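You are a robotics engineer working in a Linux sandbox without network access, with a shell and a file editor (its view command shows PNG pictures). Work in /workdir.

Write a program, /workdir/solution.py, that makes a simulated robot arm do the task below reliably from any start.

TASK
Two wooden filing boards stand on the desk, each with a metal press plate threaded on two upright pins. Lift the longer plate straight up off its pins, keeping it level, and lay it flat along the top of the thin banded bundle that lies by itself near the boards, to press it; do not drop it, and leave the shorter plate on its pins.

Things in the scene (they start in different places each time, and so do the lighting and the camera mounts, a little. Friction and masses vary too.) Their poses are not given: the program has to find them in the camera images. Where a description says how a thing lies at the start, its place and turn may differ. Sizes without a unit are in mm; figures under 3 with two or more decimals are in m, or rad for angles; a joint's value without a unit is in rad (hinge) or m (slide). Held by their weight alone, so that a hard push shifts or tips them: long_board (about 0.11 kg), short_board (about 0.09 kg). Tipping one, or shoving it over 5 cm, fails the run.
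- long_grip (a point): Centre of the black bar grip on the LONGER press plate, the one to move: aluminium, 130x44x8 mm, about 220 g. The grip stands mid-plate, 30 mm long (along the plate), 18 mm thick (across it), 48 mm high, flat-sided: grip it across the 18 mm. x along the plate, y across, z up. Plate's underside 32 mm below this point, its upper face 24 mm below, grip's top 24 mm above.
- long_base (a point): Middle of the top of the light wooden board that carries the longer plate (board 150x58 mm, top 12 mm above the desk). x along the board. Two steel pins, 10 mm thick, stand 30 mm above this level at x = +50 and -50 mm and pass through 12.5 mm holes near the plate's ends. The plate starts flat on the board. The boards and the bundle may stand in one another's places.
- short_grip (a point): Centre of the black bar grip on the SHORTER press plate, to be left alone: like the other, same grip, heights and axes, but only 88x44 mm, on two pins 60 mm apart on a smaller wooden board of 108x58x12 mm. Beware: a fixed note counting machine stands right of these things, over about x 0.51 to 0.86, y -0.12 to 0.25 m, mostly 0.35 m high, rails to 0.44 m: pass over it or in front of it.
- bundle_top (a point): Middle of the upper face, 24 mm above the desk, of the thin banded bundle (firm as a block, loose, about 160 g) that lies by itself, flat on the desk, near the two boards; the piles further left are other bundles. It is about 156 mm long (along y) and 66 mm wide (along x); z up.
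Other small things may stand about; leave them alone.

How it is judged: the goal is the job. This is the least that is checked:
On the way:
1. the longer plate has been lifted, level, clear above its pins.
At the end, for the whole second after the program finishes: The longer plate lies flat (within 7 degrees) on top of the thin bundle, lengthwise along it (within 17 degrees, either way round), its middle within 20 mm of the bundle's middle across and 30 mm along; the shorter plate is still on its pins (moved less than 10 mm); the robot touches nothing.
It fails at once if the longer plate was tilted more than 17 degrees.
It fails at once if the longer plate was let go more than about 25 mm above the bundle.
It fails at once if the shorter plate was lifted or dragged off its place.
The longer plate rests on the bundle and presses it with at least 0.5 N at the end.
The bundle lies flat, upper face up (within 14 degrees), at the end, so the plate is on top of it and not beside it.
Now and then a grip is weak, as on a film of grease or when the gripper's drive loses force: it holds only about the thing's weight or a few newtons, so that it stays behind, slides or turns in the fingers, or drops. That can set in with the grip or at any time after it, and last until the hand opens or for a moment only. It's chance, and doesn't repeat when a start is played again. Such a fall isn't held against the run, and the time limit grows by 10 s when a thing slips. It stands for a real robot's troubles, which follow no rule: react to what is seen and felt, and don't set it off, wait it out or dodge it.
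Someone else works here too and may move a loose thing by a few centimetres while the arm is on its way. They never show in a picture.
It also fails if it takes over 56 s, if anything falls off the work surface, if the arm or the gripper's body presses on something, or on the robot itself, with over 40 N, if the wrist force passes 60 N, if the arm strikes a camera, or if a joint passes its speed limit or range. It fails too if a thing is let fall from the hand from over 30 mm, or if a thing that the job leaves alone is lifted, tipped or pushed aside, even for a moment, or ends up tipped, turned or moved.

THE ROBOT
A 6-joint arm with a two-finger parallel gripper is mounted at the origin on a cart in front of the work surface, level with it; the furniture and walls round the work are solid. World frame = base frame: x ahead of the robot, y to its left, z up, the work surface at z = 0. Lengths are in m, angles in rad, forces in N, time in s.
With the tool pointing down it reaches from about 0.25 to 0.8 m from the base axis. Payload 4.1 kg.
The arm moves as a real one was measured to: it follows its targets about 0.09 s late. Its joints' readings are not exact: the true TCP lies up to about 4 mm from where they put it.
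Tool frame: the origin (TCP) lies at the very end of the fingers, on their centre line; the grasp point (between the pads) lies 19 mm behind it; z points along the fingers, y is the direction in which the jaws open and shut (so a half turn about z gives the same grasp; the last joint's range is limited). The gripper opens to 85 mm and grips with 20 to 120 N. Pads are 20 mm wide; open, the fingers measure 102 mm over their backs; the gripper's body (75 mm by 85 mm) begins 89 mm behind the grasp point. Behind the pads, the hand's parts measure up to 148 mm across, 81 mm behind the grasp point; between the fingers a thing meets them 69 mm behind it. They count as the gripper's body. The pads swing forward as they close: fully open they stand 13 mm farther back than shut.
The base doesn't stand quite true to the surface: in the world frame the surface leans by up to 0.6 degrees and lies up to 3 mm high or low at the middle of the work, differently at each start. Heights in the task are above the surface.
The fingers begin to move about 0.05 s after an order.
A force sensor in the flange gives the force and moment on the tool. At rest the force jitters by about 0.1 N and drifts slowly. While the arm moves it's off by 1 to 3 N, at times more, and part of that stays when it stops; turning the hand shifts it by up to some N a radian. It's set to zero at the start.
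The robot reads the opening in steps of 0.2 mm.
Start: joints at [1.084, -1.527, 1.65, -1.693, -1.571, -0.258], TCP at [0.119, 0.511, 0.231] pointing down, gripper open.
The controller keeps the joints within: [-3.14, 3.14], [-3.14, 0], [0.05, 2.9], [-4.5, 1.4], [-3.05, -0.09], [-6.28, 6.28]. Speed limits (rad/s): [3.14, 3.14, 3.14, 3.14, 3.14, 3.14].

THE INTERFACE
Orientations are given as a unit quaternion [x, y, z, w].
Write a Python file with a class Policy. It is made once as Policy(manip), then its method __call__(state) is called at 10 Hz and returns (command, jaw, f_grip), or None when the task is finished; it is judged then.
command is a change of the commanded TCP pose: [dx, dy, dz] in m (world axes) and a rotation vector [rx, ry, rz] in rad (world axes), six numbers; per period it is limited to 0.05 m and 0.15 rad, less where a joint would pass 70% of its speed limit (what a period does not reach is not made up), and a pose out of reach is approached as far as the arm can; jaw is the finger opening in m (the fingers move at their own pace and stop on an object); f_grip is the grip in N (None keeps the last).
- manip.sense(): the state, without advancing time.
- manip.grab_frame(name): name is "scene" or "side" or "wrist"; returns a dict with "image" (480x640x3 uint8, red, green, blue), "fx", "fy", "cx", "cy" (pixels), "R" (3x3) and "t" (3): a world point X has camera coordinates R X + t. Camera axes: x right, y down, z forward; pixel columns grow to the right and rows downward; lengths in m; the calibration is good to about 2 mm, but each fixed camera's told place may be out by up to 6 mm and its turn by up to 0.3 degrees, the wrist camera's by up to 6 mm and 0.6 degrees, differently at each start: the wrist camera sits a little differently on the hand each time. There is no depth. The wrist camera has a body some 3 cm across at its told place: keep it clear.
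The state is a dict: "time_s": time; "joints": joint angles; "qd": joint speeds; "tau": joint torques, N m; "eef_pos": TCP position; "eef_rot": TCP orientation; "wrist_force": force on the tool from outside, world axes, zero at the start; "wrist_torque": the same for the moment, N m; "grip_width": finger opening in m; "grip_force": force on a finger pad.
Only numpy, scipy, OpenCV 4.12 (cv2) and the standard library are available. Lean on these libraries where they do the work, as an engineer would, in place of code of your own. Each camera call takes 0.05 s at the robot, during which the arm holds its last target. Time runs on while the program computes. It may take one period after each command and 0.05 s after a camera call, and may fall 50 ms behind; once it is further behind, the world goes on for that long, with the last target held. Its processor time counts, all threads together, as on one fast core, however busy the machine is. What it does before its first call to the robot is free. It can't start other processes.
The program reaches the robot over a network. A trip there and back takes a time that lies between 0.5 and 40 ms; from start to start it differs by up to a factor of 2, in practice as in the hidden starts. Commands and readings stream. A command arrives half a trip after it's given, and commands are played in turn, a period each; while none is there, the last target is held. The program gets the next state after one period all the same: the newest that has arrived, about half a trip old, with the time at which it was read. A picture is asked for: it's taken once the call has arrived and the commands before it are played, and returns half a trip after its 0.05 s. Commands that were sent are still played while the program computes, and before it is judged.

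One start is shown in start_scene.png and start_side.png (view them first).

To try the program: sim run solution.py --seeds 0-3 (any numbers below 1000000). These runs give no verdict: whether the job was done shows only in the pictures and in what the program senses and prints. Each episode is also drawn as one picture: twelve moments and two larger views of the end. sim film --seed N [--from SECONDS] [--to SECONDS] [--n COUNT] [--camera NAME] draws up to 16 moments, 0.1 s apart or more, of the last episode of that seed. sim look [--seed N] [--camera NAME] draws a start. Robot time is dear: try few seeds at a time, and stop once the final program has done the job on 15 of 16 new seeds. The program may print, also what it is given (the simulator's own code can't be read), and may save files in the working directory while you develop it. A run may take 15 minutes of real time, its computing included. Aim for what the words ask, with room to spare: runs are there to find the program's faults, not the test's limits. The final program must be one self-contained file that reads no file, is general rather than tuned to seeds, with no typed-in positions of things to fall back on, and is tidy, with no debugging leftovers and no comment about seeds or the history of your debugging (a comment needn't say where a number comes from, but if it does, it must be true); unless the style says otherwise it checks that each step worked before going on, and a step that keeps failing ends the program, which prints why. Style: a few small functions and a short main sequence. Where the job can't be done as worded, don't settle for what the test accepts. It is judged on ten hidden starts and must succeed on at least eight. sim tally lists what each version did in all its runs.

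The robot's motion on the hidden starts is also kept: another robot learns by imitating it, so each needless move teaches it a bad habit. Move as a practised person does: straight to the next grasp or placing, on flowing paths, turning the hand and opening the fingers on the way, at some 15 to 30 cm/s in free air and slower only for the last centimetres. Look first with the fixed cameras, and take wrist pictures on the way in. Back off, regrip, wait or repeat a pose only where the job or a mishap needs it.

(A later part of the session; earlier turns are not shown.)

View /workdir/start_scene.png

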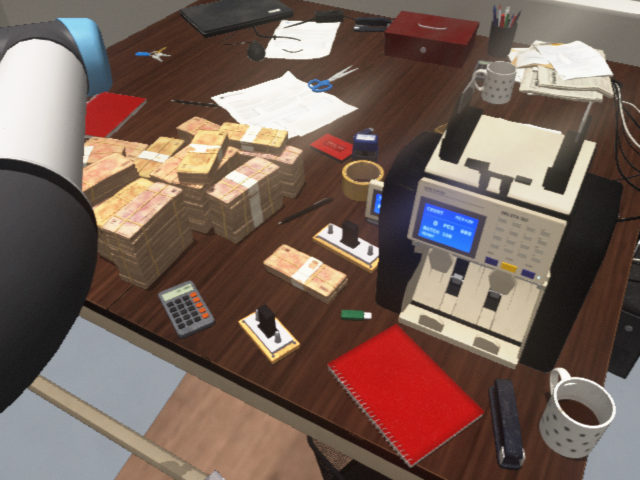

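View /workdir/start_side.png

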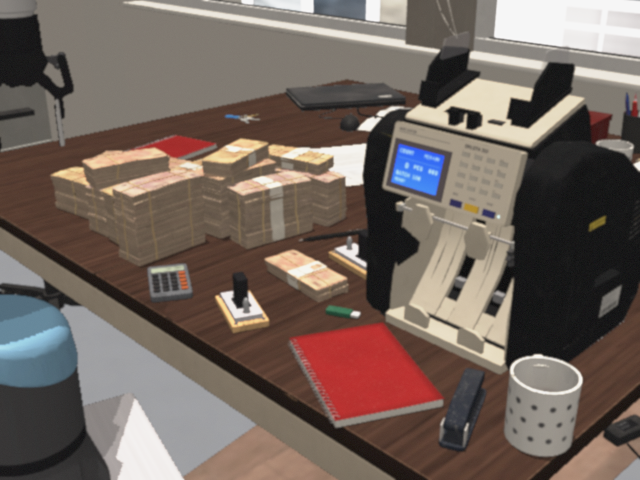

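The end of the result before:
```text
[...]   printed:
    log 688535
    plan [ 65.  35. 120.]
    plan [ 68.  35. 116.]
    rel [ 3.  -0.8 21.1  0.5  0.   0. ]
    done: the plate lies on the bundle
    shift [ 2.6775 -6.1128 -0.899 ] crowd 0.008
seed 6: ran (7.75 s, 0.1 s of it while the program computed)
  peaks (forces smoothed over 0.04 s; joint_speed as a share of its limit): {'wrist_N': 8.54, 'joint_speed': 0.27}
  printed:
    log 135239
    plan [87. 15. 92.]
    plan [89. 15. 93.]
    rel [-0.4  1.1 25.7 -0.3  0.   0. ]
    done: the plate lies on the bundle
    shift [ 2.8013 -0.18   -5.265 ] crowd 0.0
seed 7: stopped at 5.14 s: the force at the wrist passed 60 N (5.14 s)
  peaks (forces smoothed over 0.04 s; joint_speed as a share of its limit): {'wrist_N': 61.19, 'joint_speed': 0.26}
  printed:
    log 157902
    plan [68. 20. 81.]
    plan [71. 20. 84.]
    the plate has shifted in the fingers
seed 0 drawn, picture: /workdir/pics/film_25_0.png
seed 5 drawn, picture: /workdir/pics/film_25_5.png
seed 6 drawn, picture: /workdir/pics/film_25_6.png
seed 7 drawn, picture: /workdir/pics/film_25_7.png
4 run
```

```bash
cd /workdir; python3 show.py 157902 -t | tail -42;  python3 show.py 157902 299174 688535 135239
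```

View /workdir/w.png

View /workdir/pics/film_25_7.png

```text
0.72 [0.2045 0.4842 0.2454 1.3086 0.0748] cz 0.2455 v 0.27 [-1.2  0.4 -0.2] w 49.9 f 0.0
0.82 [0.2307 0.4759 0.2455 1.2982 0.0977] cz 0.2451 v 0.27 [0.2 0.3 0.2] w 49.9 f 0.0
0.92 [0.2568 0.4676 0.2455 1.2879 0.1205] cz 0.2436 v 0.27 [-0.5 -0.5 -0.1] w 49.9 f 0.0
1.02 [0.283  0.4592 0.2449 1.2775 0.1433] cz 0.2405 v 0.27 [-0.6 -0.   0.1] w 49.9 f 0.0
1.12 [0.3091 0.4509 0.2431 1.2673 0.166 ] cz 0.2350 v 0.27 [ 0.3 -0.3 -1.1] w 49.9 f 0.0
1.22 [0.335  0.4426 0.2396 1.2571 0.1886] cz 0.2265 v 0.27 [ 1.2 -0.4 -0.3] w 49.9 f 0.0
1.32 [0.3605 0.4345 0.2338 1.2471 0.2108] cz 0.2145 v 0.28 [ 0.2 -0.5  0.5] w 49.9 f 0.0
1.42 [0.3852 0.4266 0.2248 1.2373 0.2323] cz 0.2023 v 0.22 [-0.2 -0.5 -0.2] w 49.9 f 0.0
1.52 [0.4073 0.4194 0.2129 1.2284 0.2519] cz 0.1880 v 0.27 [1.4 0.2 0.7] w 49.9 f 0.0
1.68 [0.4279 0.4131 0.1992 1.2218 0.2699] cz 0.1738 v 0.27 [-2.  -0.   1.5] w 49.9 f 0.0
1.78 [0.4477 0.4079 0.1865 1.219  0.2867] cz 0.1583 v 0.27 [-0.3 -0.9  0. ] w 49.9 f 0.0
1.88 [0.4697 0.4025 0.1719 1.2194 0.3054] cz 0.1413 v 0.25 [ 0.2  0.6 -0.7] w 49.9 f 0.0
1.98 [0.4901 0.3971 0.156  1.2223 0.3227] cz 0.1256 v 0.19 [ 1.5  0.1 -0.7] w 49.9 f 0.0
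2.08 [0.5059 0.3914 0.1392 1.2259 0.3367] cz 0.1132 v 0.13 [ 0.7 -0.3 -0.4] w 49.9 f 0.0
2.18 [0.5145 0.3863 0.124  1.2288 0.3451] cz 0.1040 v 0.10 [ 0.6 -0.4 -1.8] w 49.9 f 0.0
2.28 [0.5174 0.3823 0.1121 1.2302 0.3485] cz 0.0929 v 0.12 [ 0.2  0.3 -0.8] w 49.9 f 0.0
2.44 [0.5176 0.3788 0.1015 1.2307 0.349 ] cz 0.0819 v 0.12 [0.5 1.1 1.6] w 49.9 f 0.0
2.54 [0.5165 0.3751 0.0914 1.2309 0.3494] cz 0.0711 v 0.12 [0.3 0.7 0.2] w 49.9 f 0.0
2.64 [0.5145 0.3707 0.0805 1.2308 0.3498] cz 0.0603 v 0.12 [ 0.6  0.4 -0.3] w 49.9 f 0.0
2.74 [0.5121 0.3664 0.0696 1.2307 0.3496] cz 0.0503 v 0.11 [ 1.3  0.6 -0.3] w 49.9 f 0.0
2.84 [0.5098 0.3623 0.059  1.2306 0.3494] cz 0.0457 v 0.05 [ 0.5 -0.1 -0.7] w 49.9 f 0.0
2.94 [0.508  0.3589 0.0501 1.2306 0.3497] cz 0.0457 v 0.00 [ 0.2 -0.3 -1.2] w 49.9 f 0.0
3.04 [0.5074 0.3574 0.0461 1.2304 0.3497] cz 0.0457 v 0.00 [ 0.2  0.1 -0.6] w 49.9 f 0.0
3.14 [0.5074 0.3573 0.0457 1.2304 0.3493] cz 0.0457 v 0.00 [ 0.2  0.5 -0.8] w 45.2 f 0.0
3.24 [0.5074 0.3573 0.0457 1.2305 0.3492] cz 0.0457 v 0.00 [ 0.3 -0.  -0.5] w 30.3 f 0.0
3.34 [0.5075 0.3573 0.0459 1.2304 0.3491] cz 0.0516 v 0.06 [-0.2  0.  -1. ] w 16.5 f 42.2
3.44 [0.5072 0.3572 0.0469 1.2306 0.3497] cz 0.0614 v 0.10 [-0.3  0.5 -4.1] w 16.5 f 41.9
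3.54 [0.5072 0.3572 0.0529 1.2307 0.3499] cz 0.0711 v 0.10 [-0.1  0.6 -3.3] w 16.3 f 39.0
3.64 [0.5073 0.3572 0.0624 1.2306 0.3497] cz 0.0809 v 0.10 [-0.4  0.4 -3.4] w 15.7 f 39.1
3.74 [0.5074 0.3573 0.0722 1.2305 0.3494] cz 0.0877 v 0.07 [-0.5  1.7 -4.4] w 15.1 f 40.3
3.84 [0.5074 0.3573 0.0812 1.2305 0.3493] cz 0.0933 v 0.06 [-0.2  0.1 -3.3] w 15.1 f 40.3
4.00 [0.5073 0.3573 0.0887 1.2305 0.3494] cz 0.1027 v 0.11 [ 0.5  0.2 -4.2] w 15.1 f 40.3
4.10 [0.5084 0.3571 0.0945 1.2344 0.349 ] cz 0.1081 v 0.15 [-0.9 -0.1 -4.4] w 15.1 f 40.2
4.20 [0.5151 0.3565 0.1028 1.2526 0.3432] cz 0.1091 v 0.20 [-1.2 -0.3 -2.7] w 15.1 f 40.3
4.30 [0.5297 0.3547 0.1077 1.291  0.3317] cz 0.1089 v 0.24 [-1.6  0.5 -2.4] w 15.1 f 40.3
4.40 [0.55   0.352  0.1088 1.3448 0.3165] cz 0.1086 v 0.21 [-0.2 -0.5 -3.3] w 15.1 f 40.2
4.50 [0.5727 0.3489 0.1086 1.4041 0.2997] cz 0.1053 v 0.16 [-0.8  0.7 -3.8] w 15.1 f 40.2
4.60 [0.5929 0.3462 0.1076 1.4562 0.2848] cz 0.0987 v 0.11 [ 0.2  0.4 -2.8] w 15.1 f 40.3
4.70 [0.6076 0.3442 0.1039 1.4943 0.2741] cz 0.0925 v 0.06 [ 0.4 -0.1 -1.9] w 15.1 f 40.3
4.80 [0.6156 0.3431 0.0976 1.5154 0.2683] cz 0.0846 v 0.08 [-0.2  0.4 -2.2] w 15.1 f 40.2
4.96 [0.6181 0.3426 0.0903 1.5242 0.2663] cz 0.0767 v 0.08 [-0.2  0.7 -1.4] w 15.1 f 40.3
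5.06 [0.6189 0.3415 0.0839 1.5298 0.2655] cz 0.0705 v 0.06 [-0.3  2.6  7.1] w 15.1 f 41.1
== 157902
1 t=0.0 B [0.6207 0.3489 0.     1.4125 0.     0.    ] mis 0.066 seen 0.97 
1 t=0.0 L [0.5096 0.3633 0.0133 1.1854 0.     0.    ] mis 0.055 seen 0.79 
1 t=0.0 S [0.3568 0.2903 0.012  1.7511 0.     0.    ] mis 0.050 seen 0.71 
2 t=1.5 B [0.6208 0.3476 0.     1.4681 0.     0.    ] mis 0.077 seen 0.74 
2 t=1.5 L [0.5102 0.3587 0.004  1.2308 0.     0.    ] mis 0.043 seen 0.80 
3 t=2.3 L [0.5075 0.3573 0.0067 1.2304 0.     0.    ] mis 0.071 seen 0.86 
4 t=3.8 P [0.5081 0.3595 0.0429 1.2304 0.0001 0.0003] mis 0.254 seen 0.49 d [0.6898 2.1909 0.     0.     0.     0.    ]
4 t=3.8 P [0.5101 0.3645 0.0374 1.2304 0.083  0.0003] mis 0.135 seen 0.56 d [ 2.6782  7.1926 -5.5469  0.     82.8507  0.    ]
4 t=3.8 B [ 0.6188  0.3433 -0.0053  1.4662  0.      0.    ] mis 0.063 seen 0.95 
5 t=4.8 P [0.6165 0.3547 0.0532 1.516  0.0019 0.0005] mis 0.140 seen 0.49 d [-0.1768  0.4011  0.      0.      0.      0.    ]
5 t=4.8 P [ 0.6162  0.3549  0.043   1.516  -0.0696  0.0005] mis 0.116 seen 0.48 d [ -0.4798   0.6339 -10.2323   0.     -71.4387   0.    ]
5 t=4.8 B [ 0.6182  0.3395 -0.0053  1.4801  0.      0.    ] mis 0.076 seen 0.14 
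== 299174
1 t=0.0 B [0.5707 0.4102 0.     0.9539 0.     0.    ] mis 0.248 seen 0.98 
1 t=0.0 B [0.6639 0.2905 0.     0.2953 0.     0.    ] mis 0.048 seen 0.33 
1 t=0.0 L [0.5686 0.4066 0.0165 0.9588 0.     0.    ] mis 0.089 seen 0.83 
1 t=0.0 S [0.4294 0.3296 0.012  1.4395 0.     0.    ] mis 0.055 seen 0.73 
2 t=2.5 B [0.6654 0.2866 0.     0.2785 0.     0.    ] mis 0.070 seen 1.01 
2 t=2.5 L [0.5714 0.4042 0.0091 0.9876 0.     0.    ] mis 0.022 seen 0.71 
3 t=3.5 L [0.5681 0.4096 0.008  4.1272 0.     0.    ] mis 0.025 seen 0.82 
4 t=5.2 P [ 0.5677  0.4092  0.0442 -2.156  -0.0004 -0.0002] mis 0.051 seen 0.49 d [-0.3096 -0.3349  0.      0.      0.      0.    ]
4 t=5.2 P [ 0.5668  0.4078  0.0474 -2.156   0.0547 -0.0002] mis 0.074 seen 0.52 d [-1.2493 -1.7679  3.1976  0.     55.0723  0.    ]
4 t=5.2 B [ 0.6655  0.2898 -0.004   0.299   0.      0.    ] mis 0.057 seen 0.30 
4 t=5.2 B [ 0.667   0.2905 -0.004   0.2974  0.      0.    ] mis 0.057 seen 0.33 
4 t=5.2 B [ 0.6609  0.2885 -0.004   0.304   0.      0.    ] mis 0.060 seen 0.24 
5 t=6.3 P [ 0.6567  0.2956  0.0552 -2.9082 -0.0006  0.0001] mis 0.052 seen 0.48 d [-0.0459 -0.0051  0.      0.      0.      0.    ]
5 t=6.3 P [ 0.656   0.2953  0.0557 -2.9082  0.0068  0.0001] mis 0.032 seen 0.49 d [-0.6824 -0.2921  0.4468  0.      7.4606  0.    ]
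5 t=6.3 B [ 0.662   0.2876 -0.004   0.2919  0.      0.    ] mis 0.080 seen 0.54 
6 t=8.2 P [ 0.6534  0.2937  0.0216  0.2311  0.0044 -0.0114] mis 0.040 seen 0.80 d [ -2.6464  -0.294   13.5988  56.5333   4.3896 -11.4288]
6 t=8.2 B [ 0.6625  0.2875 -0.004   0.291   0.      0.    ] mis 0.066 seen 0.40 
== 688535
1 t=0.0 B [0.3691 0.2898 0.     2.097  0.     0.    ] mis 0.061 seen 1.04 
1 t=0.0 L [0.5983 0.3171 0.0133 1.1429 0.     0.    ] mis 0.063 seen 0.74 
1 t=0.0 S [0.7738 0.372  0.012  0.9973 0.     0.    ] mis 0.034 seen 0.22 
1 t=0.0 S [0.3866 0.2742 0.012  2.1569 0.     0.    ] mis 0.294 seen 0.71 
1 t=0.0 S [0.805  0.3775 0.012  2.5867 0.     0.    ] mis 0.071 seen 0.16 
2 t=1.9 B [0.3637 0.2827 0.     2.0305 0.     0.    ] mis 0.121 seen 0.84 
2 t=1.9 B [0.364  0.2831 0.     2.0665 0.     0.    ] mis 0.123 seen 0.88 
2 t=1.9 B [0.3664 0.2859 0.     2.1403 0.     0.    ] mis 0.126 seen 0.81 
2 t=1.9 L [0.5967 0.3138 0.0016 1.1818 0.     0.    ] mis 0.052 seen 0.78 
2 t=1.9 S [0.3643 0.2293 0.012  0.8499 0.     0.    ] mis 0.206 seen 0.36 
2 t=1.9 S [0.3727 0.2652 0.012  2.0872 0.     0.    ] mis 0.296 seen 0.58 
2 t=1.9 S [0.3523 0.3007 0.012  2.2184 0.     0.    ] mis 0.307 seen 0.62 
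3 t=2.8 L [0.5944 0.3136 0.0065 1.1787 0.     0.    ] mis 0.057 seen 0.85 
4 t=4.3 P [ 0.5945  0.3141  0.0429  1.1786 -0.0002 -0.    ] mis 0.053 seen 0.50 d [0.101  0.4371 0.     0.     0.     0.    ]
4 t=4.3 P [ 0.5948  0.3146  0.0451  1.1786  0.0818 -0.    ] mis 0.079 seen 0.52 d [ 0.405   0.9111  2.2318  0.     81.999   0.    ]
4 t=4.3 B [ 0.3622  0.287  -0.0055  2.0552  0.      0.    ] mis 0.101 seen 0.47 
4 t=4.3 B [ 0.3541  0.293  -0.0055  2.5873  0.      0.    ] mis 0.171 seen 0.59 
4 t=4.3 B [ 0.3824  0.2506 -0.0055  1.8696  0.      0.    ] mis 0.144 seen 0.56 
5 t=6.0 P [ 0.3626  0.2874  0.0533  2.0518 -0.0001  0.0007] mis 0.056 seen 0.49 d [-0.177   0.2883  0.      0.      0.      0.    ]
5 t=6.0 P [0.3625 0.2875 0.0538 2.0518 0.0208 0.0007] mis 0.036 seen 0.50 d [-0.2882  0.3776  0.4874  0.     20.9474  0.    ]
5 t=6.0 B [ 0.3716  0.2819 -0.0055  2.1253  0.      0.    ] mis 0.096 seen 0.38 
6 t=7.8 P [ 0.3737  0.2802  0.0156  2.1229  0.0189 -0.0007] mis 0.066 seen 0.80 d [-2.348   2.1533  9.0613 28.4671 18.9315 -0.7424]
6 t=7.8 B [ 0.3744  0.2777 -0.0055  2.1171  0.      0.    ] mis 0.146 seen 0.38 
6 t=7.8 B [ 0.3745  0.2774 -0.0055  2.1165  0.      0.    ] mis 0.141 seen 0.36 
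6 t=7.8 B [ 0.3745  0.2772 -0.0055  2.1137  0.      0.    ] mis 0.081 seen 0.34 
== 135239
1 t=0.0 B [0.4    0.2899 0.     1.6    0.     0.    ] mis 0.050 seen 1.01 
1 t=0.0 L [0.5124 0.3606 0.0151 1.5225 0.     0.    ] mis 0.047 seen 0.76 
1 t=0.0 S [0.6243 0.3215 0.012  1.3791 0.     0.    ] mis 0.053 seen 0.60 
2 t=1.6 B [0.394  0.2752 0.     1.6209 0.     0.    ] mis 0.069 seen 0.95 
2 t=1.6 L [0.5071 0.353  0.006  1.5578 0.     0.    ] mis 0.037 seen 0.78 
3 t=2.3 L [0.5052 0.352  0.009  1.5539 0.     0.    ] mis 0.029 seen 0.87 
4 t=3.9 P [ 0.5051  0.352   0.0452  1.5538 -0.      0.0002] mis 0.053 seen 0.48 d [0. 0. 0. 0. 0. 0.]
4 t=3.9 P [0.5052 0.3517 0.0458 1.5538 0.0323 0.0002] mis 0.056 seen 0.48 d [ 0.0325 -0.3077  0.525   0.     32.2735  0.    ]
4 t=3.9 B [ 0.3888  0.2719 -0.003   1.6094  0.      0.    ] mis 0.044 seen 0.60 
5 t=4.7 P [0.3914 0.274  0.0568 1.608  0.     0.0003] mis 0.052 seen 0.48 d [-0.1176  0.0616  0.      0.      0.      0.    ]
5 t=4.7 P [0.3914 0.2739 0.0567 1.608  0.0016 0.0003] mis 0.052 seen 0.48 d [-0.0845  0.0314 -0.0887  0.      1.5823  0.    ]
5 t=4.7 B [ 0.3907  0.2769 -0.003   1.6279  0.      0.    ] mis 0.032 seen 0.30 
6 t=6.4 P [0.3902 0.2768 0.0227 1.626  0.0128 0.0217] mis 0.065 seen 0.88 d [ 2.2018  6.7942 13.7036 55.2438 12.7999 21.7082]
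6 t=6.4 B [ 0.3913  0.2772 -0.003   1.6316  0.      0.    ] mis 0.070 seen 0.31
```

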